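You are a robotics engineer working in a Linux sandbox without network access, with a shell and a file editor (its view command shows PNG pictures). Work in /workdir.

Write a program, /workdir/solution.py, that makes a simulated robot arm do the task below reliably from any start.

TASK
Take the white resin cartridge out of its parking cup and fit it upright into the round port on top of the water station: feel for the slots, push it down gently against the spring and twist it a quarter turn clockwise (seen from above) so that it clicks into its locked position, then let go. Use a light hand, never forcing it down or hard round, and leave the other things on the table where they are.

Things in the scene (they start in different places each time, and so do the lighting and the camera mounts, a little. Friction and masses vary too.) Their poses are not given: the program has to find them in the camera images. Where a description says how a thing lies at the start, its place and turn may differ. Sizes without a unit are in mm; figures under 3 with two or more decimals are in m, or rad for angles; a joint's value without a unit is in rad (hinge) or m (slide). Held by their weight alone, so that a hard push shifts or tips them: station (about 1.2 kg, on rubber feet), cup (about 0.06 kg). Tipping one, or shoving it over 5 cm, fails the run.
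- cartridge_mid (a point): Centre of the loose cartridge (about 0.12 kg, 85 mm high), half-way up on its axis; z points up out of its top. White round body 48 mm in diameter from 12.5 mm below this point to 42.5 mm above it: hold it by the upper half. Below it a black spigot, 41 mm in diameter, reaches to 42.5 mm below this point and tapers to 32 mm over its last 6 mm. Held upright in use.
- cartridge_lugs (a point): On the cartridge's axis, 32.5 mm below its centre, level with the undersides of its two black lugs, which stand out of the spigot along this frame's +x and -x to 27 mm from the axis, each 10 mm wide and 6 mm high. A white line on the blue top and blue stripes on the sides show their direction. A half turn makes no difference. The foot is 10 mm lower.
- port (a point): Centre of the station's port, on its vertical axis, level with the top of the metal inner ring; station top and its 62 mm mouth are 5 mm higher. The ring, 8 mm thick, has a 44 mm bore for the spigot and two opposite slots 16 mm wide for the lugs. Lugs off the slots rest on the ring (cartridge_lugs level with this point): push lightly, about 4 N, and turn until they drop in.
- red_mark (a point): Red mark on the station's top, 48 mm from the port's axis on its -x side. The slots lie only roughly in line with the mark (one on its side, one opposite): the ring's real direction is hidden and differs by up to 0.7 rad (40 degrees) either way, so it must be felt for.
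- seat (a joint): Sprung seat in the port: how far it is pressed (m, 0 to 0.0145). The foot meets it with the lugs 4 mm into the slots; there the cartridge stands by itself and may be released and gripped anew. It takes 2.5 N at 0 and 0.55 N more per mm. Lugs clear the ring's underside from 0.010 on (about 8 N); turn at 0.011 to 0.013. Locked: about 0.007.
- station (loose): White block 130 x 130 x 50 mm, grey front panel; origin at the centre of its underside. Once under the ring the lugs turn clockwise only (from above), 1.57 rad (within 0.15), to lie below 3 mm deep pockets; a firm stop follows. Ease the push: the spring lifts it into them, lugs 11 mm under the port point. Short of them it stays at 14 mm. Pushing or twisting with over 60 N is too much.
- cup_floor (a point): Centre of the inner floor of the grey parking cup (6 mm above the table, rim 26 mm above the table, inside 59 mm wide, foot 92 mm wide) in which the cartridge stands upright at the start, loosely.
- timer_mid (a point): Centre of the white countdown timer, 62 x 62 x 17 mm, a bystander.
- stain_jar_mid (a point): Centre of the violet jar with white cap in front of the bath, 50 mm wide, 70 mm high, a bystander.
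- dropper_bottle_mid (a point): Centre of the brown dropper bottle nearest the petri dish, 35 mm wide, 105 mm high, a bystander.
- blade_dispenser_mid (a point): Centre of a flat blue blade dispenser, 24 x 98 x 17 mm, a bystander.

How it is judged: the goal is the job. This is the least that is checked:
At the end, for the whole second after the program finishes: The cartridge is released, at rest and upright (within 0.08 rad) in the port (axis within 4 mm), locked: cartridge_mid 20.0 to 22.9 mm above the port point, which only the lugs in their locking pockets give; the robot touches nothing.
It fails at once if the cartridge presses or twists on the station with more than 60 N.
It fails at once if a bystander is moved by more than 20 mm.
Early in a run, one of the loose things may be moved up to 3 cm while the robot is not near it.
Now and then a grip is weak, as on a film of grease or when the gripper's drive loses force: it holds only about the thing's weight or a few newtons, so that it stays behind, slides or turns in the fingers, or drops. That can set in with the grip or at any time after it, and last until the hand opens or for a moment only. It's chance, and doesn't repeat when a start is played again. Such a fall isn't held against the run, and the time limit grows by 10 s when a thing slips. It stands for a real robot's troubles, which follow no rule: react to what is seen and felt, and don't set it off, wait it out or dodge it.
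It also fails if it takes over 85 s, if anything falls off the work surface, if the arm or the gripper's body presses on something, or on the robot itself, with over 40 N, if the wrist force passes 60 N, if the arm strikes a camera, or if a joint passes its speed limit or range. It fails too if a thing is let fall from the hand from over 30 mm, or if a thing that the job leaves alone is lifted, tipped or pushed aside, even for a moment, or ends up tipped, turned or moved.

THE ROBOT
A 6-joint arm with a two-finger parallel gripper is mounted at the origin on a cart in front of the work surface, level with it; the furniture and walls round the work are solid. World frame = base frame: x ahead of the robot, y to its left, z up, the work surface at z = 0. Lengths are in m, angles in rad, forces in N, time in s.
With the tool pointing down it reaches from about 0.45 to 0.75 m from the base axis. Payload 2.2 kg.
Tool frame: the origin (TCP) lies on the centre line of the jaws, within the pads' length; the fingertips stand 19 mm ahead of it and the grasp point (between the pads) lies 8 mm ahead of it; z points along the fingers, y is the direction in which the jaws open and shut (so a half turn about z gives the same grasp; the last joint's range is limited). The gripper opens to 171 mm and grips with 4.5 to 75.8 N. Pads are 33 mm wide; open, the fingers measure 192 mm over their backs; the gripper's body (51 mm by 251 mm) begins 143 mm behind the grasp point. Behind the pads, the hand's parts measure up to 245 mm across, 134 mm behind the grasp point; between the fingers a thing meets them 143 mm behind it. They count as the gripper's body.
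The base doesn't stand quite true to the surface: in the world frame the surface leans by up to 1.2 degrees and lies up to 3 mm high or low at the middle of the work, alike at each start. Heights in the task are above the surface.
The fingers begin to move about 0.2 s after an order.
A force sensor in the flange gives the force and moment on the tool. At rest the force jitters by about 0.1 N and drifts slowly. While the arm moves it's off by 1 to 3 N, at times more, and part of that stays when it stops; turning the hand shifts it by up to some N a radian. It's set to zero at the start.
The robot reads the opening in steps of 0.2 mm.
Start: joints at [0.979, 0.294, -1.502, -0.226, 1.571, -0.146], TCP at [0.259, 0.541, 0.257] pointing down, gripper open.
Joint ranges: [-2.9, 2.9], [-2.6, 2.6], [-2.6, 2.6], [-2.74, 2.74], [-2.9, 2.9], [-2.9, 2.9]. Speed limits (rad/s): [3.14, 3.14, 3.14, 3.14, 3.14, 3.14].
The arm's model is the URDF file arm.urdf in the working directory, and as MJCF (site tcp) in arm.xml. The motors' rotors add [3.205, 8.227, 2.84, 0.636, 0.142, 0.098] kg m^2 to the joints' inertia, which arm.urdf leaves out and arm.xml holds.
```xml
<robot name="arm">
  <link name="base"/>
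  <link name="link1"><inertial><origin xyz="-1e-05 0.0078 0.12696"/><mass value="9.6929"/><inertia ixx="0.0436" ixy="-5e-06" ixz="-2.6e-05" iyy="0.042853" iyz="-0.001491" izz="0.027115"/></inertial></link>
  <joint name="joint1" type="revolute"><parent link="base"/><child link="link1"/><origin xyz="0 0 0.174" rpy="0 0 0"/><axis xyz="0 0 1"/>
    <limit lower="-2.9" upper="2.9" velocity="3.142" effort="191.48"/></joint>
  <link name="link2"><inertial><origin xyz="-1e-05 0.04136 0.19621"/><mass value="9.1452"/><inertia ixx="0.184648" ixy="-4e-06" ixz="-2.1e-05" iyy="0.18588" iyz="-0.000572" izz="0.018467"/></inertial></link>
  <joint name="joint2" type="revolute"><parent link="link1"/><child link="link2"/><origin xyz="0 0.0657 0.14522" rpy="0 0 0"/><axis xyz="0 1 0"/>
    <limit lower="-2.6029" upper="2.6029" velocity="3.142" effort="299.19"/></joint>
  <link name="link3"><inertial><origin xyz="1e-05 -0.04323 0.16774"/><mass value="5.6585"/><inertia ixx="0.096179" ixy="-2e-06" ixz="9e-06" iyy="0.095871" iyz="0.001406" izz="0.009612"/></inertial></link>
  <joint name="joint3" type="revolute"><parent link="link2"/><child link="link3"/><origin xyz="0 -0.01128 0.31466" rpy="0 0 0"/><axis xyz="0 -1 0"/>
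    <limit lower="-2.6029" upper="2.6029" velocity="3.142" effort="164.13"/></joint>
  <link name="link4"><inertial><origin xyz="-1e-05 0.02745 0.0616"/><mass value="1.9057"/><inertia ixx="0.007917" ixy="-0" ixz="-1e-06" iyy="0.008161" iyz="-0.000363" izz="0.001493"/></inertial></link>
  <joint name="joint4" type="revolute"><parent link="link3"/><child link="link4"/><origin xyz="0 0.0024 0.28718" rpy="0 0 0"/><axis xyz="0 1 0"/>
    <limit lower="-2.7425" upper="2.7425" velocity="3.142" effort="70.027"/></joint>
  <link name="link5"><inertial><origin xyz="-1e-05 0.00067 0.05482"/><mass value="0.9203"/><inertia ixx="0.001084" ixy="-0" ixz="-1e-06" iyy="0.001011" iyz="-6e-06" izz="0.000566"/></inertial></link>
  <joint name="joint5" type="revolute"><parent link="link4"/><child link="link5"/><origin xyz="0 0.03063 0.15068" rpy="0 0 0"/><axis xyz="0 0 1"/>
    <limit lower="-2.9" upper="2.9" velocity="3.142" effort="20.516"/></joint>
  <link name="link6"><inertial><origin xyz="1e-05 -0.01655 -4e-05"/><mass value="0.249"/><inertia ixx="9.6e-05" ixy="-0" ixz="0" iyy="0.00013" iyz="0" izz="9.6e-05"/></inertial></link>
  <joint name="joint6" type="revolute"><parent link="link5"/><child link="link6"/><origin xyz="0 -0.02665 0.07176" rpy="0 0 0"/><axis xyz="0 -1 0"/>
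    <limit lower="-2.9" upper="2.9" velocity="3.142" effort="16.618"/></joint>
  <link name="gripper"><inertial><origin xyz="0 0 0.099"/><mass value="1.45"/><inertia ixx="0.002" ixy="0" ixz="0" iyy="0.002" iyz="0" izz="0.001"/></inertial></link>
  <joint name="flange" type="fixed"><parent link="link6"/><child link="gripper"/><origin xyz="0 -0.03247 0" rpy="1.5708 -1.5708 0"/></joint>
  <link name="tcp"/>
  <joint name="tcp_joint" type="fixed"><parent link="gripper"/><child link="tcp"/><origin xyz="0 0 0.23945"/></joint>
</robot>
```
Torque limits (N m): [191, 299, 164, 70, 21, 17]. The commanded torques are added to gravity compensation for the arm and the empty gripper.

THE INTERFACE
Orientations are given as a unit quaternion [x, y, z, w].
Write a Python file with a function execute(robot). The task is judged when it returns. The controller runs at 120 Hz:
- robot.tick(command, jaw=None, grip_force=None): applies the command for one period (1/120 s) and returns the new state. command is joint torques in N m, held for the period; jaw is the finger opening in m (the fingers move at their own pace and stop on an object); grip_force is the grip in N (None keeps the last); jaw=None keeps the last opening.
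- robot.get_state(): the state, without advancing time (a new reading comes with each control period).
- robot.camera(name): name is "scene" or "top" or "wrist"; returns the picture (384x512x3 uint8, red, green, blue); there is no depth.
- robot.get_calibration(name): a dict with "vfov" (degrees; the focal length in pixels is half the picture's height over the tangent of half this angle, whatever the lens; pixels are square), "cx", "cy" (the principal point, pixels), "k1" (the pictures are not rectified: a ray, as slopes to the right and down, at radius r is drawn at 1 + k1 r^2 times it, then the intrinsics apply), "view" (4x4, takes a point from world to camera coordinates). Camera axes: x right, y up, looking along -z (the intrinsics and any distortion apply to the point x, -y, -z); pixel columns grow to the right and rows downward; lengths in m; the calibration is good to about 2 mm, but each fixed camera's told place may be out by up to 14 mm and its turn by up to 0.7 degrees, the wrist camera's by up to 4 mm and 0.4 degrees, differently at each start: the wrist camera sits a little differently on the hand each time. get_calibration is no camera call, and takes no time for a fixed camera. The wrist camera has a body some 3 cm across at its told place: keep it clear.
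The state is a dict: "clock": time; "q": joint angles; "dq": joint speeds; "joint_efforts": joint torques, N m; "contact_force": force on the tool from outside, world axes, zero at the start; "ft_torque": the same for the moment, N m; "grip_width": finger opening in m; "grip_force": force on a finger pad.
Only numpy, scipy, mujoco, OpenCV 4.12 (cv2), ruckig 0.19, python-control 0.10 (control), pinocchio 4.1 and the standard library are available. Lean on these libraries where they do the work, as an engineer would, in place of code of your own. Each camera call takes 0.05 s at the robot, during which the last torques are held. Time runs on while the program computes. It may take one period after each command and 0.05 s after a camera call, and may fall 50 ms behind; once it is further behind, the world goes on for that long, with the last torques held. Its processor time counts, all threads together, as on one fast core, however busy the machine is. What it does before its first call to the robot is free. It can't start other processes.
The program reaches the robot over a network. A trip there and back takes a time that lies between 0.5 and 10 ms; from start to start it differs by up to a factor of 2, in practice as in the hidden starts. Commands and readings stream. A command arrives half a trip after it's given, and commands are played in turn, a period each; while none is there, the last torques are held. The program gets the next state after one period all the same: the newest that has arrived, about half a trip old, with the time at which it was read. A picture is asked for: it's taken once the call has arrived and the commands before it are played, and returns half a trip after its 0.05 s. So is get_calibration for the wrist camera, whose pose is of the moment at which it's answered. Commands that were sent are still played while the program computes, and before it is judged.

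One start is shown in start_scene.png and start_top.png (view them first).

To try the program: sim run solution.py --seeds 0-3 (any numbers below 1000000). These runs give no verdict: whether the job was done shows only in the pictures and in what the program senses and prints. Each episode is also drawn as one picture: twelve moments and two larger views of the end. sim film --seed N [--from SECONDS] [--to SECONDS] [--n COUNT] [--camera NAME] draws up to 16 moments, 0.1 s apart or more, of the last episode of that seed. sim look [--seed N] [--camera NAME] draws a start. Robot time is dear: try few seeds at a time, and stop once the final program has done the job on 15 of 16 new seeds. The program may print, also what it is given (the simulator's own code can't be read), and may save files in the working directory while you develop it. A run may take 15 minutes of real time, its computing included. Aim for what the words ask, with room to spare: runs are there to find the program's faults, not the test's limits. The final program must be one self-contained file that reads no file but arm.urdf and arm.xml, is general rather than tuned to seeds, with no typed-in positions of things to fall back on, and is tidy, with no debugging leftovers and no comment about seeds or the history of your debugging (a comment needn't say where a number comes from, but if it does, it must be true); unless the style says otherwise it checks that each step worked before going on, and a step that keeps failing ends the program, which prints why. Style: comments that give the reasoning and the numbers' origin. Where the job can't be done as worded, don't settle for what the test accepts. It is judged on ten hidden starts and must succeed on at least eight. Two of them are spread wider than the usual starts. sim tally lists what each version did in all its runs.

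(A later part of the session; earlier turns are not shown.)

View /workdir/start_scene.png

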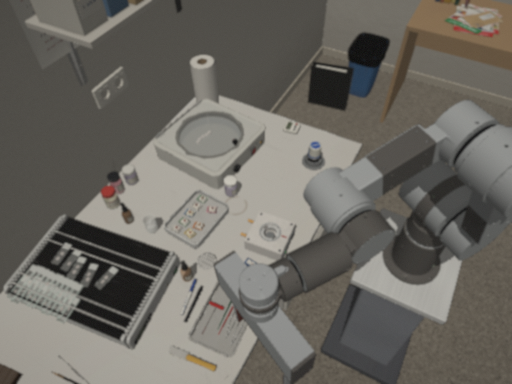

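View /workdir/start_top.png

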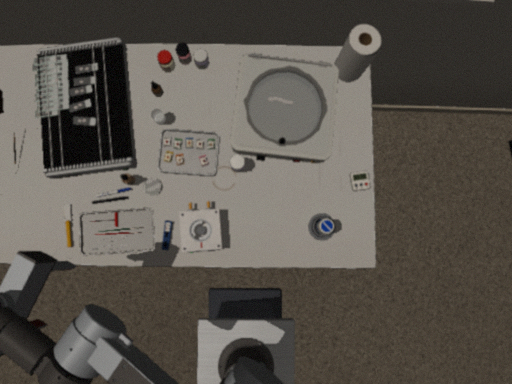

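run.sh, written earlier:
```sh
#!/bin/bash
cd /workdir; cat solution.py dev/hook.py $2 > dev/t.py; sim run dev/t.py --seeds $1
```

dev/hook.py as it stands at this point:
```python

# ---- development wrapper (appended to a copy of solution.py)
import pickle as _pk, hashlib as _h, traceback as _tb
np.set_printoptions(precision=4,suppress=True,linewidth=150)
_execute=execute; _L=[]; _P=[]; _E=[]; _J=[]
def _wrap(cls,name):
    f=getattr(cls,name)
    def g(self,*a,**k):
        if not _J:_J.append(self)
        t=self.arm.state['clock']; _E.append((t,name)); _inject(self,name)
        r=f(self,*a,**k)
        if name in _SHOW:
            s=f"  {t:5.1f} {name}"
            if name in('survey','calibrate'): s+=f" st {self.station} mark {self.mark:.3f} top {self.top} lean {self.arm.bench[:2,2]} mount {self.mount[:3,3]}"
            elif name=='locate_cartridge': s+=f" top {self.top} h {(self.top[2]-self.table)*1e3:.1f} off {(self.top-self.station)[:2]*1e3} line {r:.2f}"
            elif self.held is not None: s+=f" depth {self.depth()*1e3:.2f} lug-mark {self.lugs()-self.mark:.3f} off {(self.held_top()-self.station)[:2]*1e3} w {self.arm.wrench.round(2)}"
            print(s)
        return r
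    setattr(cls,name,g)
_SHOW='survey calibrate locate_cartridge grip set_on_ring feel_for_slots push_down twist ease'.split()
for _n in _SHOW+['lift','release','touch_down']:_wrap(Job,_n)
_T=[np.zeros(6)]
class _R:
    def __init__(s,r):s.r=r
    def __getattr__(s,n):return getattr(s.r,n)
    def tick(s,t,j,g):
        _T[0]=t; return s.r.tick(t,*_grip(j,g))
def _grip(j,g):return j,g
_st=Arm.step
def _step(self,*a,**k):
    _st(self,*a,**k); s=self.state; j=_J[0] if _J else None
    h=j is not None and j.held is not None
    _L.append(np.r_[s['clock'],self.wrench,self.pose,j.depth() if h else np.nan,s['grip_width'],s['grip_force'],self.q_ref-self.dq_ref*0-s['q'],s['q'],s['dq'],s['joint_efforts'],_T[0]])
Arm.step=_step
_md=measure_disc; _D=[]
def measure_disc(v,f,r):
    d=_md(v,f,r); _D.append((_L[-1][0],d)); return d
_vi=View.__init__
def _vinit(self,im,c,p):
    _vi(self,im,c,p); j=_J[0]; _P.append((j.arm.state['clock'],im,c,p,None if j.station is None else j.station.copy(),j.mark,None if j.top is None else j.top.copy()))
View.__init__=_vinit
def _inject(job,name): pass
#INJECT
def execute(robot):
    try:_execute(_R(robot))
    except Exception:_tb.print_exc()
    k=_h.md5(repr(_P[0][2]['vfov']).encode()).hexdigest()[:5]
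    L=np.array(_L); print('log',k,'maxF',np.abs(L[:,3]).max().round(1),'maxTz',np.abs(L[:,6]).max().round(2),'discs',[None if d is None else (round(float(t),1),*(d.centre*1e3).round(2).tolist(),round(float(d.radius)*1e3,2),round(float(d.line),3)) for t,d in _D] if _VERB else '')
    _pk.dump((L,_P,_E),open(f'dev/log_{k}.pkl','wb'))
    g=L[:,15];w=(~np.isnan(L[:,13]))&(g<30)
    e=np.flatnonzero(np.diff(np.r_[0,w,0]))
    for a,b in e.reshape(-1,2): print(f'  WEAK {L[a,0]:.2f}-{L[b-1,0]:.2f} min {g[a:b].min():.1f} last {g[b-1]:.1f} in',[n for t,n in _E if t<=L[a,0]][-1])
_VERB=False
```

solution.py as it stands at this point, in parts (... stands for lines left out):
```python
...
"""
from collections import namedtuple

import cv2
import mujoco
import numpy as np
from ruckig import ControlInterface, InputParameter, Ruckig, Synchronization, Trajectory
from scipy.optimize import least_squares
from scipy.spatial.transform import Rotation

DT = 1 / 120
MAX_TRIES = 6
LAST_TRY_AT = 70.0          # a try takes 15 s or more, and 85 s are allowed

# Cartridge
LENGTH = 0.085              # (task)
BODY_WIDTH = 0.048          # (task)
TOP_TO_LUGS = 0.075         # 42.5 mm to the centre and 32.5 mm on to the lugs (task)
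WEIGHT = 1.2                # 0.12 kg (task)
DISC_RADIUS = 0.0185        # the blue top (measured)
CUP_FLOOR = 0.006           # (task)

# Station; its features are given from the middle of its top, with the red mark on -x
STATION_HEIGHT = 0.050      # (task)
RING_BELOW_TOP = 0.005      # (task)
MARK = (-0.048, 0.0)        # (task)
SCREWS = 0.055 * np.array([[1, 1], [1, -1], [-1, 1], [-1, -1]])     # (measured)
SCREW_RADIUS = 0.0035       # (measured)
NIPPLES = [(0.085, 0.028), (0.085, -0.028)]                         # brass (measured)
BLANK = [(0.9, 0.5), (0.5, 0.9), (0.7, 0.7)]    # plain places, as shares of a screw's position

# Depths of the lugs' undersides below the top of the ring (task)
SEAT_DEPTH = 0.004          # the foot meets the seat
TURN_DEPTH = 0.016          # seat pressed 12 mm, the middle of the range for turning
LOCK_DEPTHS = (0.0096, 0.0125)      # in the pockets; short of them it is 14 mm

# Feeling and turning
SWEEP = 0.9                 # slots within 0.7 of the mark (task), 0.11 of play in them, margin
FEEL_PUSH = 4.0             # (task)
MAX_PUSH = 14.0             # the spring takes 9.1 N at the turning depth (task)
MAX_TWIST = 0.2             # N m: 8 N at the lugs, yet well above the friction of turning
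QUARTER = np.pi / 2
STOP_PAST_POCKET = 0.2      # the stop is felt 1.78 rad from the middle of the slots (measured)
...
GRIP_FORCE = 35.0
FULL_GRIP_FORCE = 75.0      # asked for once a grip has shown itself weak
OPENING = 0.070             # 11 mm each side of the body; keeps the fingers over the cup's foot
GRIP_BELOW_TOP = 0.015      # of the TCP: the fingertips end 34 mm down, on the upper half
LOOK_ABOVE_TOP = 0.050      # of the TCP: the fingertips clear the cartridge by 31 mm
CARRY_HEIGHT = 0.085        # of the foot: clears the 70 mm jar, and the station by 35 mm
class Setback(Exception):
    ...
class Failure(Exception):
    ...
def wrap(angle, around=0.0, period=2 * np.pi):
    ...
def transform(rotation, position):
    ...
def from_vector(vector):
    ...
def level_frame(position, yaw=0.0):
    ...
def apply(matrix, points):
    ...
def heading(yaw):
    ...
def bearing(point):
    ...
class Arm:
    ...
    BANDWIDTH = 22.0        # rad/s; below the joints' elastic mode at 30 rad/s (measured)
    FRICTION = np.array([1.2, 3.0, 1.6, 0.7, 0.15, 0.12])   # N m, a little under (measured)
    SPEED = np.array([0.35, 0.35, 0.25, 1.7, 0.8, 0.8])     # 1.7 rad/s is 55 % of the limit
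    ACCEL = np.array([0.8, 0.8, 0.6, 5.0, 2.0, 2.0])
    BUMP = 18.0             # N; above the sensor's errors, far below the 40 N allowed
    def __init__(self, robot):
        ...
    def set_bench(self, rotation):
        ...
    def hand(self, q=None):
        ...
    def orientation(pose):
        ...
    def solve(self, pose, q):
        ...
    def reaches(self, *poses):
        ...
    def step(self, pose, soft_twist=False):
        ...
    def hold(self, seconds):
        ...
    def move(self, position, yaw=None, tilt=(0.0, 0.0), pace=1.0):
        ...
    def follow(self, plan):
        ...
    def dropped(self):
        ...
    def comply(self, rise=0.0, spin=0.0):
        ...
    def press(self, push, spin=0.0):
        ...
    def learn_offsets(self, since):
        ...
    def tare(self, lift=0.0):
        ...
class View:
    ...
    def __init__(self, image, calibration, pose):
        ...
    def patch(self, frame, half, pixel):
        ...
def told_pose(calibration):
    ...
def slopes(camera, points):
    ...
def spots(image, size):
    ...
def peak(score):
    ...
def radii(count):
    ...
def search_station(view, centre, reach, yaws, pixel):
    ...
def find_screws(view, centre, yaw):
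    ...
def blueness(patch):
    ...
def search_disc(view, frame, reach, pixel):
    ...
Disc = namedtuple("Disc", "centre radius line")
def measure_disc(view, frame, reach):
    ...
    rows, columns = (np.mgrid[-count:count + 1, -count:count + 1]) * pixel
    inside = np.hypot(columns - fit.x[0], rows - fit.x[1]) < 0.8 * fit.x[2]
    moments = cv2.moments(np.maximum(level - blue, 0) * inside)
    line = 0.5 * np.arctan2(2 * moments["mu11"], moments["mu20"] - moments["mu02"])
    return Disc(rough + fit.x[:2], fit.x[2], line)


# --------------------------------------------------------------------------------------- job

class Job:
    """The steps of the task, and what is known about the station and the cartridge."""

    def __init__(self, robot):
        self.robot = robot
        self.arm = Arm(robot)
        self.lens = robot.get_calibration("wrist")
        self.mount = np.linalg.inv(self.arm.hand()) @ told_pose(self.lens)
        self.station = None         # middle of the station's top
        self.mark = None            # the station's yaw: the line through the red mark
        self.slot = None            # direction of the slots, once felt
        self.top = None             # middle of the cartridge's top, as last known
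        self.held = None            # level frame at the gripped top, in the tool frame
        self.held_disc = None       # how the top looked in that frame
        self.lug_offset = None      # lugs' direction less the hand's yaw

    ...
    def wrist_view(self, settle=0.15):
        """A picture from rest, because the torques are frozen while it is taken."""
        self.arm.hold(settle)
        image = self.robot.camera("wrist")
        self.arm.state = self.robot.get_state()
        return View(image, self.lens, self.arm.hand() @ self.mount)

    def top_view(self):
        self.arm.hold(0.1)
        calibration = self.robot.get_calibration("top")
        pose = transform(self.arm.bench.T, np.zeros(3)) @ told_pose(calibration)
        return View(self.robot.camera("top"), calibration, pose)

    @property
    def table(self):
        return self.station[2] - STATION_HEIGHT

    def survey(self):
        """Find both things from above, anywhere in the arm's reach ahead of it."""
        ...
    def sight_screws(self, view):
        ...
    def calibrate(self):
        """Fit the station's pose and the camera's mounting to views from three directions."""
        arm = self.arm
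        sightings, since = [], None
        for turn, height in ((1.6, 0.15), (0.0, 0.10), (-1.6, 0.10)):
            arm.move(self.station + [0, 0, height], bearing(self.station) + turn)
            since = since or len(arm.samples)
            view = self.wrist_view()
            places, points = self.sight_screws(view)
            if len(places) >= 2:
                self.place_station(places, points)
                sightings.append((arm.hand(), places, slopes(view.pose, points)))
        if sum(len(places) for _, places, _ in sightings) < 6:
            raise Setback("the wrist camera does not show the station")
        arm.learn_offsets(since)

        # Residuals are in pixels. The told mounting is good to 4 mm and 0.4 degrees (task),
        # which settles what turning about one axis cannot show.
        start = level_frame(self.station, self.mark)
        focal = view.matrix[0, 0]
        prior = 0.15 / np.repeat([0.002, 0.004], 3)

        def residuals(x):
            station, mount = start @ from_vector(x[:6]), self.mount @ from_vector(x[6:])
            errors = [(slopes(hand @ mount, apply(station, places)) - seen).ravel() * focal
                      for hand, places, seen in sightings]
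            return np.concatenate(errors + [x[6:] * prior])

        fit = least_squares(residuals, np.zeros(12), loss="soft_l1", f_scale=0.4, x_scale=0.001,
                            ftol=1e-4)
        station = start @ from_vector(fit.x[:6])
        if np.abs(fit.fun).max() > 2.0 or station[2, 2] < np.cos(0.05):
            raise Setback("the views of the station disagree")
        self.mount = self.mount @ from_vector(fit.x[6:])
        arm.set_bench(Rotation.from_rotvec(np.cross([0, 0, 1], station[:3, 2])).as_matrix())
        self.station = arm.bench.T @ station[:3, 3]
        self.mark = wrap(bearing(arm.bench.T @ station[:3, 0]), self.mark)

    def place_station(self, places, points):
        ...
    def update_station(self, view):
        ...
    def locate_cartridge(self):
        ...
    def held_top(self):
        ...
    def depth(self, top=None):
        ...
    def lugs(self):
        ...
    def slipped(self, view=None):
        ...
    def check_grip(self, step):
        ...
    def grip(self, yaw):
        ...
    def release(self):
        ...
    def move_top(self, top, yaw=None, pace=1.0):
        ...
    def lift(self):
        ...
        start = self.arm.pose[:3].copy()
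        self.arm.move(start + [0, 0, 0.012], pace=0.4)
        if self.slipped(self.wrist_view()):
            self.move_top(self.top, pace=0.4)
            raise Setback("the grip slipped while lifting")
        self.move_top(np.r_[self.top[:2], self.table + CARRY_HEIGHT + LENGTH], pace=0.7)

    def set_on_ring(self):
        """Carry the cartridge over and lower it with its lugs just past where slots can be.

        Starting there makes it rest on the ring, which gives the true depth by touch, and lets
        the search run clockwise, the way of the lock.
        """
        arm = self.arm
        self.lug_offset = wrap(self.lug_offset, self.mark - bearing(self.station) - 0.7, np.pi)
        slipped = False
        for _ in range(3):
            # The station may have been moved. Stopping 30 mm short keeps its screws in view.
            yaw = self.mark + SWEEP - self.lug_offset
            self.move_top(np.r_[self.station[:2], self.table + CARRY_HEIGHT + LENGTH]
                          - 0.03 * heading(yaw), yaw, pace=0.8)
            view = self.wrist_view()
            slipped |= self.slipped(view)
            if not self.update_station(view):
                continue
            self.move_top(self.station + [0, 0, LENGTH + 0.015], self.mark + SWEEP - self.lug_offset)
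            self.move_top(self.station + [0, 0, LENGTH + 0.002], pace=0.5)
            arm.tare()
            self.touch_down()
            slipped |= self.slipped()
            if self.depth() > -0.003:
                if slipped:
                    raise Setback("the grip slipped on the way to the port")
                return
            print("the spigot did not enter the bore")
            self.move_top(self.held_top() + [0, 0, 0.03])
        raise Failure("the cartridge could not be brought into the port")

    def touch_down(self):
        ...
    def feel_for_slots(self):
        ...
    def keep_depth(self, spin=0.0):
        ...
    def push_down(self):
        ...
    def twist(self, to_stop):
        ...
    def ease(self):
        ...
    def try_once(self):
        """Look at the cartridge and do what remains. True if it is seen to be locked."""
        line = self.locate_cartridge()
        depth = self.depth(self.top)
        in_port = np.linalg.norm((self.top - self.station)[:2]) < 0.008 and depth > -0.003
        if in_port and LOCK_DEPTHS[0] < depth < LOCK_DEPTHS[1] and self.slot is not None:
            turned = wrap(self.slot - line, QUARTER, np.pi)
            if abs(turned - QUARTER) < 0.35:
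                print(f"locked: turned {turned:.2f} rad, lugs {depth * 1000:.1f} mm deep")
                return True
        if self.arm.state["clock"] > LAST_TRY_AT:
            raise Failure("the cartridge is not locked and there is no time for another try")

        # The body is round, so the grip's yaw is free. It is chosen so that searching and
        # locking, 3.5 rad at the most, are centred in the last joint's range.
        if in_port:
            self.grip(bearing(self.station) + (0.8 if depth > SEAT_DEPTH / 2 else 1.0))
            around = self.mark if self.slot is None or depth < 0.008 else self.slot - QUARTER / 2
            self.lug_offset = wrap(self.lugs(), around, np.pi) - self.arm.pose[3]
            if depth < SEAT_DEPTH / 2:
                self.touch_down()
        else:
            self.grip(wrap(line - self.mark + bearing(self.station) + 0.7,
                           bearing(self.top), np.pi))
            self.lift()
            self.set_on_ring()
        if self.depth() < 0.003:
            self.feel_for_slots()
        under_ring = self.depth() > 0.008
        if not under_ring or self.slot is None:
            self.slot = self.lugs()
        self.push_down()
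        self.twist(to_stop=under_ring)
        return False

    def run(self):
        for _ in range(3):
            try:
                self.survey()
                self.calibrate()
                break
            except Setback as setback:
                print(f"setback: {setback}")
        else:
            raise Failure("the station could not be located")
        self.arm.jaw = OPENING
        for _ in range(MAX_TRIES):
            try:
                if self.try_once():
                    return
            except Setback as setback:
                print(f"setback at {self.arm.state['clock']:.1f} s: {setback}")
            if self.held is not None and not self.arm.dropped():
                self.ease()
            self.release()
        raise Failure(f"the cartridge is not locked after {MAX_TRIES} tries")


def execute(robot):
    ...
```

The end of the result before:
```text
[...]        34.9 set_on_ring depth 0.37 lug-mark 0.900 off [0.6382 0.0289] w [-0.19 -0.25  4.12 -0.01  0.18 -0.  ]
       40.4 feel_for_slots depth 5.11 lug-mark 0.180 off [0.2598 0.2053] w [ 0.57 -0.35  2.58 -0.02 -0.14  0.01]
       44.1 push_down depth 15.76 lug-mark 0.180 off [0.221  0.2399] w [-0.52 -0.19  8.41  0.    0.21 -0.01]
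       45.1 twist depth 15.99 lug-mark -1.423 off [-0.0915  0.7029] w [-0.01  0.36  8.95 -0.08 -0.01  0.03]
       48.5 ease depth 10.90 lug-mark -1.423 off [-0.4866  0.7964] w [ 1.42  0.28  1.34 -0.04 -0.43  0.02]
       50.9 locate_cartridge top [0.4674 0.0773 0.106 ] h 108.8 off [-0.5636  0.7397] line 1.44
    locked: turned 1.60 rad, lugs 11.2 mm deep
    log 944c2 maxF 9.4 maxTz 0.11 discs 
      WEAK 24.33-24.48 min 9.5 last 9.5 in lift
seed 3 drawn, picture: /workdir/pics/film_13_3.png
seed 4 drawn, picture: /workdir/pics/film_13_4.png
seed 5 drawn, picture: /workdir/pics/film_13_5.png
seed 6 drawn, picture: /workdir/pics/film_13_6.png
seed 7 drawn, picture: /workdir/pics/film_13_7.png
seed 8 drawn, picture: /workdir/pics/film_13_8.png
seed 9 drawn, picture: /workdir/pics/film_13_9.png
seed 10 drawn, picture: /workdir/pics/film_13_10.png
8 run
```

```bash
cd /workdir; python3 - <<'E'
s=open('solution.py').read()
def rep(a,b):
    global s
    assert a in s,a
    s=s.replace(a,b)
rep('''    def top_view(self):
        self.arm.hold(0.1)
''','''    def top_view(self):
        """A picture from above, with the arm at its start, where it hides nothing."""
        if np.linalg.norm(self.arm.pose[:3] - self.home[:3]) > 0.02:
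            self.arm.move(np.r_[self.arm.pose[:2], self.home[2]], bearing(self.arm.pose))
            self.arm.move(self.home[:3], self.home[3])
        self.arm.hold(0.1)
''')
rep('''        self.lens = robot''','''        self.home = self.arm.pose.copy()
        self.lens = robot''')
rep('''        for turn, height in ((1.6, 0.15), (0.0, 0.10), (-1.6, 0.10)):
            arm.move(self.station + [0, 0, height], bearing(self.station) + turn)
''','''        way = 1 if arm.pose[3] > bearing(arm.pose) - 0.5 else -1
        for turn, height in ((1.6, 0.15), (0.0, 0.10), (-1.6, 0.10)):
            arm.move(self.station + [0, 0, height], bearing(self.station) + way * turn)
''')
rep('''        """Fit the station's pose and the camera's mounting to views from three directions."""''','''        """Fit the station's pose and the camera's mounting to views from three directions.

        False if the views disagree, as they do when the station is moved in between.
        """''')
rep('''            raise Setback("the views of the station disagree")
''','''            print("the views of the station disagree")
            return False
''')
rep('''self.mark = wrap(bearing(arm.bench.T @ station[:3, 0]), self.mark)
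''','''self.mark = wrap(bearing(arm.bench.T @ station[:3, 0]), self.mark)
        return True
''')
rep('''                self.calibrate()
                break
''','''                if self.calibrate() or self.calibrate():
                    break
''')
rep("LOCK_DEPTHS = (0.0096, 0.0125)      # in the pockets; short of them it is 14 mm","LOCK_DEPTHS = (0.0093, 0.0127)      # 11 mm in the pockets; short of them it is 14 mm")
open('solution.py','w').write(s)
s=open('dev/hook.py').read()
rep("_P[0][2]['vfov']","_P[0][2]['view']")
rep("np.abs(L[:,6]).max()","np.abs(L[L[:,0]>8,6]).max()")
open('dev/hook.py','w').write(s)
E
cat > dev/inj_drop0.py <<'E'
_t=[None]
def _inject(job,name):
    if name=='set_on_ring' and _t[0] is None:_t[0]=job.arm.state['clock']+.7
def _grip(j,g):
    if _t[0] and _t[0]<_J[0].arm.state['clock']<_t[0]+.25:return .055,g
    return j,g
_tr=Job.try_once
def _try(self):
    if _t[0]:
        a=self.arm; p=self.top.copy(); print('lost at',p)
        for z,y in ((.3,0),(.3,1.5),(.2,0)):
            a.move(np.r_[p[:2],z],bearing(p)+y); self.wrist_view()
        self.top_view(); raise Failure('dev')
    return _tr(self)
Job.try_once=_try
E
dev/run.sh 11-13 dev/inj_drop0.py | tee dev/out.txt; python3 - <<'E'
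import re,pickle,cv2,numpy as np
rows=[]
for k in re.findall(r'log (\w+)',open('/workdir/dev/out.txt').read()):
    L,p,E=pickle.load(open(f'/workdir/dev/log_{k}.pkl','rb')); rows.append(np.hstack([x[1][...,::-1] for x in p[-4:]]))
cv2.imwrite('/workdir/m.png',np.vstack(rows))
E
```

View /workdir/m.png

```text
seed 11: ran (31.67 s, 0.21 s of it while the program computed)
  peaks (forces smoothed over 0.04 s; joint_speed as a share of its limit): {'wrist_N': 3.04, 'joint_speed': 0.56}
  printed:
        0.0 survey st [0.48   0.0675 0.05  ] mark -0.392 top [ 0.468 -0.2    0.091] lean [0. 0.] mount [ 0.0836 -0.0075 -0.2193]
    the views of the station disagree
        0.1 calibrate st [0.4824 0.0969 0.05  ] mark -0.379 top [ 0.468 -0.2    0.091] lean [0. 0.] mount [ 0.0836 -0.0075 -0.2193]
        5.8 calibrate st [0.4854 0.0947 0.0476] mark -0.378 top [ 0.468 -0.2    0.091] lean [-0.0016 -0.0111] mount [ 0.0857 -0.0082 -0.2193]
       10.3 locate_cartridge top [ 0.4842 -0.1988  0.0886] h 91.0 off [  -1.1708 -293.5327] line -0.04
       13.5 grip depth 28.99 lug-mark 0.332 off [  -0.9724 -293.613 ] w [ 0.19 -0.22  0.96 -0.08 -0.12  0.01]
    setback at 20.7 s: the cartridge fell from the fingers
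    lost at [ 0.4876 -0.0919  0.1677]
    giving up: dev
    log 29897 maxF 2.1 maxTz 0.04 discs 
      WEAK 20.20-20.71 min 0.0 last 0.0 in set_on_ring
seed 12: ran (27.58 s, 0.19 s of it while the program computed)
  peaks (forces smoothed over 0.04 s; joint_speed as a share of its limit): {'wrist_N': 3.04, 'joint_speed': 0.55}
  printed:
        0.0 survey st [ 0.5525 -0.1     0.05  ] mark -0.292 top [0.578 0.05  0.091] lean [0. 0.] mount [ 0.0836 -0.0075 -0.2193]
        0.1 calibrate st [ 0.5371 -0.0976  0.0543] mark -0.259 top [0.578 0.05  0.091] lean [ 0.0026 -0.0143] mount [ 0.0822 -0.0075 -0.2193]
        6.4 locate_cartridge top [0.5778 0.0418 0.0941] h 89.8 off [ 40.6473 139.4116] line -0.02
        9.2 grip depth 30.20 lug-mark 0.233 off [ 40.7418 139.3071] w [ 0.46 -0.06  1.17 -0.04 -0.11  0.  ]
    setback at 16.0 s: the cartridge is no longer in the fingers
    lost at [ 0.5328 -0.1277  0.1747]
    giving up: dev
    log 34ff5 maxF 2.7 maxTz 0.04 discs 
      WEAK 15.43-15.92 min 0.0 last 0.0 in set_on_ring
seed 13: ran (25.58 s, 0.15 s of it while the program computed)
  peaks (forces smoothed over 0.04 s; joint_speed as a share of its limit): {'wrist_N': 3.44, 'joint_speed': 0.55}
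  printed:
        0.0 survey st [0.49   0.1575 0.05  ] mark -0.142 top [ 0.608 -0.032  0.091] lean [0. 0.] mount [ 0.0836 -0.0075 -0.2193]
        0.1 calibrate st [0.4723 0.1193 0.0527] mark -0.193 top [ 0.608 -0.032  0.091] lean [ 0.0034 -0.0176] mount [ 0.0839 -0.0084 -0.2193]
        5.6 locate_cartridge top [ 0.5958 -0.0393  0.0951] h 92.4 off [ 123.4521 -158.6156] line -0.93
        8.5 grip depth 27.56 lug-mark -0.734 off [ 123.7463 -158.8951] w [0.12 0.2  1.52 0.01 0.01 0.  ]
    setback at 14.6 s: the cartridge fell from the fingers
    lost at [0.4914 0.0788 0.1729]
    giving up: dev
    log bbb42 maxF 2.1 maxTz 0.04 discs 
      WEAK 14.12-14.64 min 0.0 last 0.0 in set_on_ring
seed 11 drawn, picture: /workdir/pics/film_16_11.png
seed 12 drawn, picture: /workdir/pics/film_16_12.png
seed 13 drawn, picture: /workdir/pics/film_16_13.png
3 run
```

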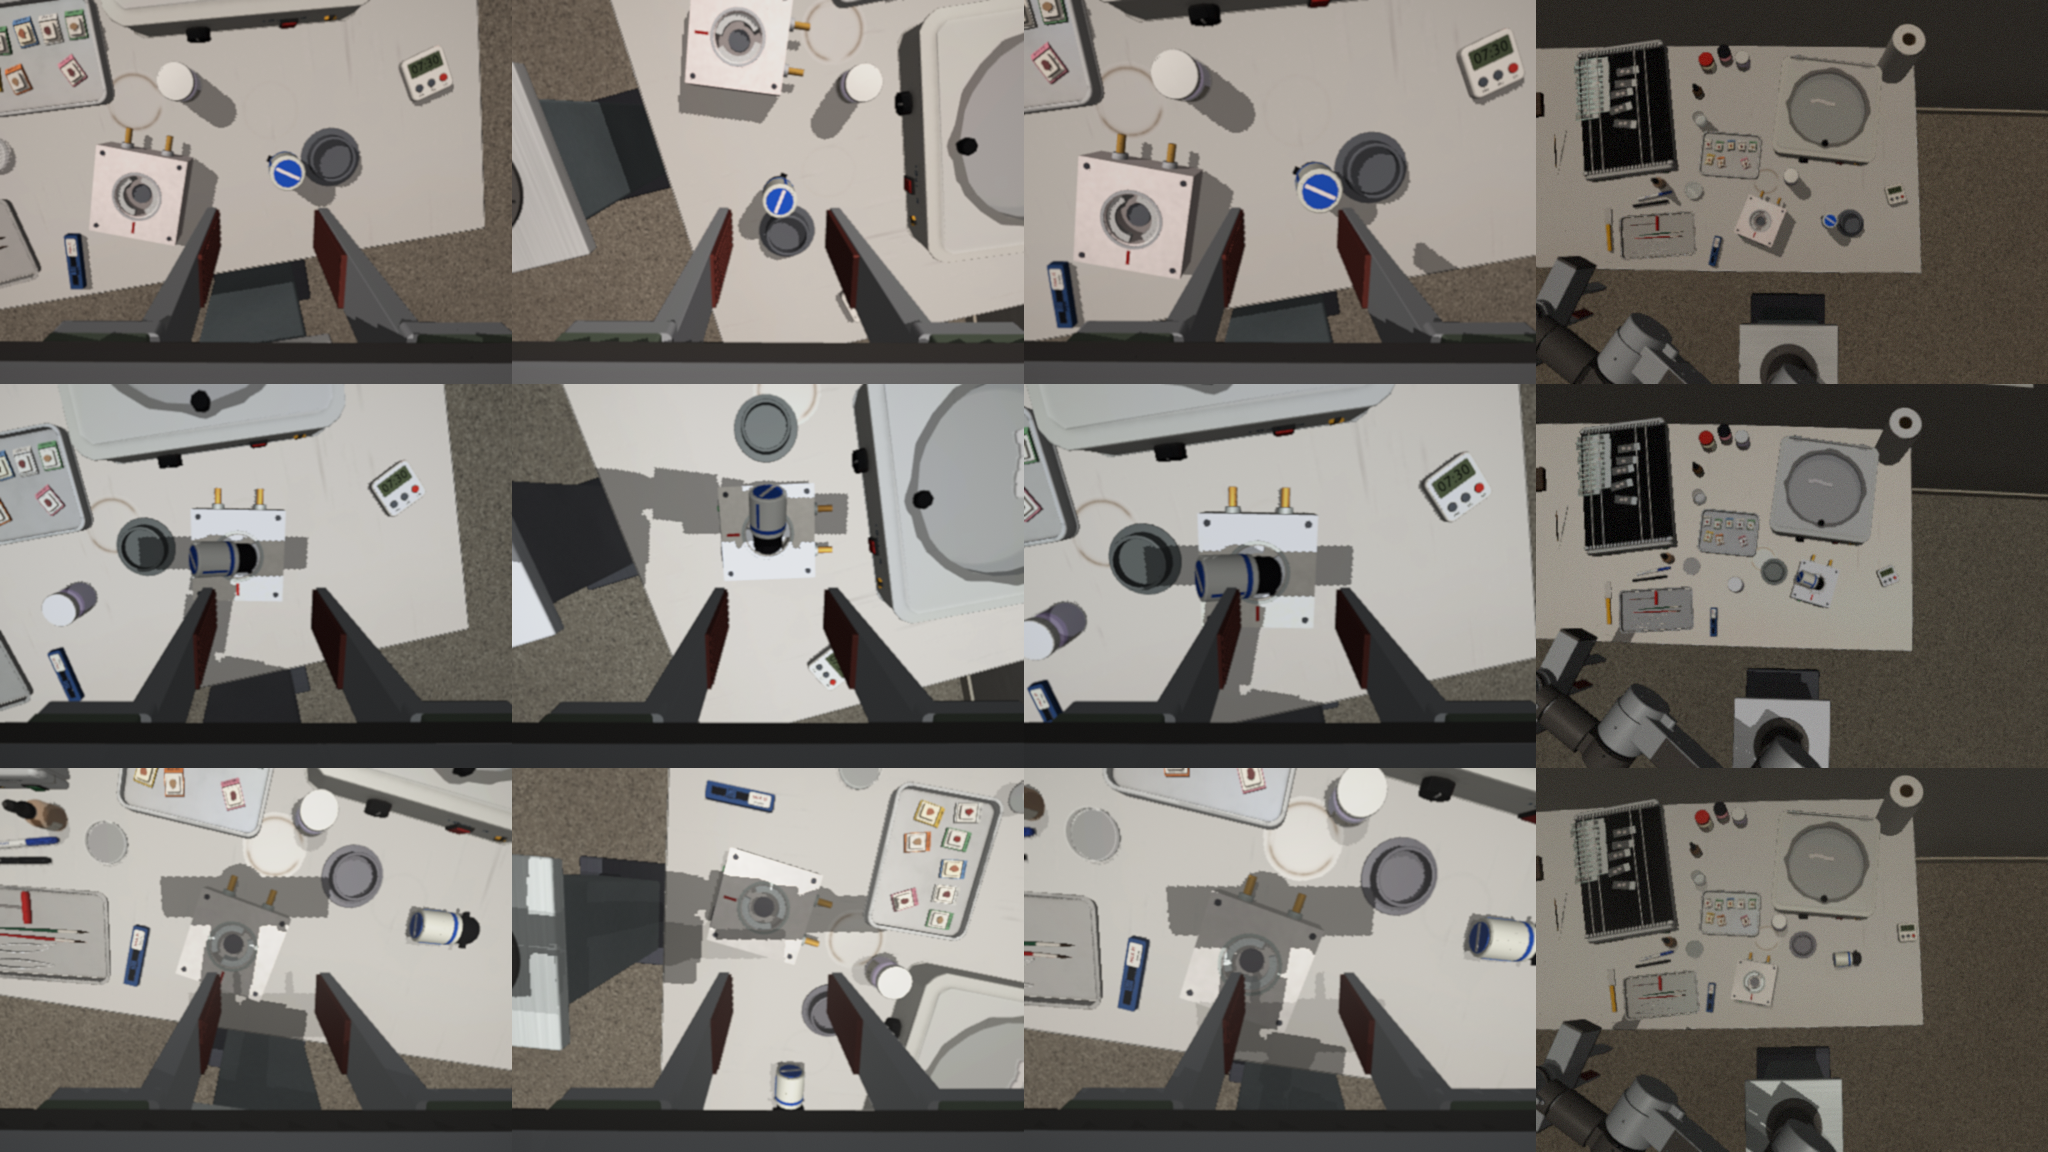

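```bash
cd /workdir; python3 - <<'E'
s=open('solution.py').read()
def rep(a,b):
    global s
    assert a in s,a
    s=s.replace(a,b)
rep("import least_squares","import differential_evolution, least_squares")
rep('''CUP_FLOOR =''','''BODY_LENGTH = 0.055         # (task)
SPIGOT_RADIUS = 0.0205      # (task)
TOP_TO_BAND = 0.049         # the blue band round the body (measured)
CUP_FLOOR =''')
rep('''

# --------------------------------------------------------------------------------------- job
''','''

def blackness(image):
    """1 on the spigot and 0 on the bench, even in shadow; the bench fills much of a picture."""
    grey = image.max(axis=2)
    return np.clip((0.30 - grey / np.percentile(grey, 75)) / 0.12, 0, 1)


def cartridge_surface():
    """Points on the cartridge, as columns: distance below the top, radius, angle, area, colour.

    The colours are 0 for white, 1 for blue and 2 for black.
    """
    rings = [(0.0, radius, 0.0046, 1) for radius in (0.007, 0.0115, 0.016)]
    rings += [(0.0, 0.022, 0.004, 0), (TOP_TO_BAND, BODY_WIDTH / 2, 0.004, 1)]
    rings += [(below, BODY_WIDTH / 2, 0.008, 0) for below in np.linspace(0.004, 0.042, 5)]
    rings += [(below, SPIGOT_RADIUS, 0.005, 2) for below in np.linspace(0.058, 0.080, 5)]
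    angles = np.linspace(0, 2 * np.pi, 24, endpoint=False)
    return np.array([(below, radius, angle + 40 * below, radius * width * angles[1], colour)
                     for below, radius, width, colour in rings for angle in angles]).T


def fit_fallen(views, near, keep_alive):
    """The top's centre and the axis's bearing and elevation for a cartridge lying any way.

    A pose scores by the area of its visible surface that has the right colour in the views.
    `keep_alive` is called often, so that the arm stays under control during the search.
    """
    below, radius, angle, area, colour = cartridge_surface()
    on_top, colour = below == 0, colour.astype(int)
    votes = []
    for view in views:
        image = view.image.astype(np.float32) + 8
        blue = np.clip((blueness(image) - 0.10) / 0.15, 0, 1)
        black = blackness(image) * (1 - blue)
        votes.append(cv2.GaussianBlur(np.dstack([0.15 - 0.5 * blue - black, 3 * (blue - 0.3),
                                                 1.5 * (black - 0.3)]), (0, 0), 1.0))

    def cost(poses):
        keep_alive()
        x, y, z, turn, rise = poses[:, :, None]
        axis = np.array([np.cos(turn) * np.cos(rise), np.sin(turn) * np.cos(rise), np.sin(rise)])
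        across = np.array([-np.sin(turn), np.cos(turn), 0 * turn])
        outward = across * np.cos(angle) + np.cross(axis, across, axis=0) * np.sin(angle)
        points = np.array([x, y, z]) + axis * (LENGTH / 2 - below) + outward * radius
        score = 0.0
        for view, vote in zip(views, votes):
            ray = points - view.pose[:3, 3, None, None]
            right, down, ahead = np.tensordot(view.pose[:3, :3].T, ray, 1)
            along, out = -(ray * axis).sum(axis=0) / ahead, -(ray * outward).sum(axis=0) / ahead
            # Seen from the top's end, the body hides the first part of the spigot.
            hidden = (colour == 2) & (along * (BODY_WIDTH / 2 - radius) > out * (below - BODY_LENGTH))
            facing = np.maximum(np.where(on_top, along, out), 0) * ~hidden
            pixels = [(side / ahead * view.matrix[0, 0] + middle).astype(np.float32)
                      for side, middle in zip((right, down), view.matrix[:2, 2])]
            seen = cv2.remap(vote, *pixels, cv2.INTER_LINEAR)[:, np.arange(len(colour)), colour]
            score = score + (seen * facing) @ area
        return -score / len(views)

    bounds = [(near[0] - 0.07, near[0] + 0.07), (near[1] - 0.07, near[1] + 0.07),
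              (near[2] - 0.04, near[2] + 0.04), (-4.0, 4.0), (-0.3, np.pi / 2)]
    fit = differential_evolution(cost, bounds, popsize=16, maxiter=70, tol=0.004, polish=False,
                                 vectorized=True, updating="deferred", seed=0)
    print('fit',fit.fun*1e6,fit.nit)
    return fit.x[:3], fit.x[3], fit.x[4]


# --------------------------------------------------------------------------------------- job
''')
open('solution.py','w').write(s)
E
cat > dev/tf.py <<'E'
import sys,pickle,time; sys.path.insert(0,'.'); from solution import *
np.set_printoptions(precision=4,suppress=True)
rows=[]
for k,near,idx in (('29897',(.48,-.13),(0,1,2)),('34ff5',(.54,-.09),(0,1,2)),('bbb42',(.52,-.17),(0,1,2))):
    L,p,E=pickle.load(open(f'dev/log_{k}.pkl','rb')); V=[View(*x[1:4]) for x in p[-4:]]; tab=p[-1][4][2]-.05
    first=View(p[0][1],p[-1][2],p[-1][3]); fr=level_frame([.6,0,tab+.03])
    b=[blackness(v.patch(fr,.5,.0025)) for v in (first,V[3])]; ch=cv2.GaussianBlur(b[1]-b[0],(0,0),4); val,pl=peak(ch); print('change',val,pl*.0025+[.6,0], search_disc(V[3],level_frame([.6,0,tab+.085]),.5,.002))
    for d in ((0,0),(.03,-.03),(-.03,.02)):
        t=time.time(); c,h,e=fit_fallen([V[i] for i in idx],np.r_[np.add(near,d),tab+.05],lambda:0); print(c-[0,0,tab],h,e,time.time()-t)
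    ax=heading(h)*np.cos(e)+[0,0,np.sin(e)]; u=heading(h+np.pi/2); w=np.cross(ax,u); bl,r,an,_,col=cartridge_surface()
    P=c+np.outer(.0425-bl,ax)+r[:,None]*(np.outer(np.cos(an),u)+np.outer(np.sin(an),w)); row=[]
    for v in V[:3]:
        uv=slopes(v.pose,P)*v.matrix[0,0]+v.matrix[:2,2]; m=uv.mean(0); A=np.array([[4,0,200-4*m[0]],[0,4,200-4*m[1]]]); o=cv2.warpAffine(v.image[...,::-1].copy(),A,(400,400),flags=cv2.INTER_CUBIC)
        for q,cc in zip(uv,col):cv2.circle(o,tuple(np.round((q-m)*4+200).astype(int).tolist()),1,[(0,200,0),(0,255,255),(0,0,255)][int(cc)],-1)
        row.append(o)
    row.append(cv2.cvtColor(np.clip(ch[:400,:400]*255,0,255).astype('u1'),cv2.COLOR_GRAY2BGR));rows.append(np.hstack(row))
cv2.imwrite('m.png',np.vstack(rows))
E
python3 dev/tf.py
```

View /workdir/m.png

```text
change 0.13382412493228912 [ 0.4475 -0.17  ] [-0.13  -0.126]
fit -1690.0869603093495 62
[ 0.4807 -0.1301  0.0413] 0.717654620022854 1.3931069271806034 0.23239970207214355
fit -1689.2602848582105 47
[ 0.4824 -0.1286  0.0425] 0.7070723432164971 1.4391879369289795 0.19604229927062988
fit -1687.1317956770022 54
[ 0.484  -0.1287  0.0425] 0.9827590090769602 1.4667611604592836 0.21895098686218262
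change 0.4953617453575134 [ 0.535  -0.1025] [-0.222  0.234]
fit -1397.1746895830793 55
[ 0.5416 -0.0778  0.0623] 1.2606425805536352 0.49045487786114816 0.2324237823486328
fit -752.0623510520356 47
[ 0.5246 -0.1297  0.0252] -1.7942946161822193 -0.2825940726704257 0.19408440589904785
fit -1398.9620359298883 56
[ 0.5417 -0.0777  0.0626] 1.2602072271313371 0.50054608341442 0.20766568183898926
change 0.1268669068813324 [ 0.56   -0.2075] None
fit -1324.604801969332 65
[ 0.5419 -0.1897  0.0134] 1.6127923409961582 0.0681101107468347 0.2630159854888916
fit -369.189746293642 55
[ 0.5458 -0.2338  0.0565] -1.4975534771910466 0.37055669400566765 0.22666501998901367
fit -1325.1000361371048 57
[ 0.5418 -0.1902  0.0125] 1.61393943305473 0.0710789567182134 0.22443318367004395
```

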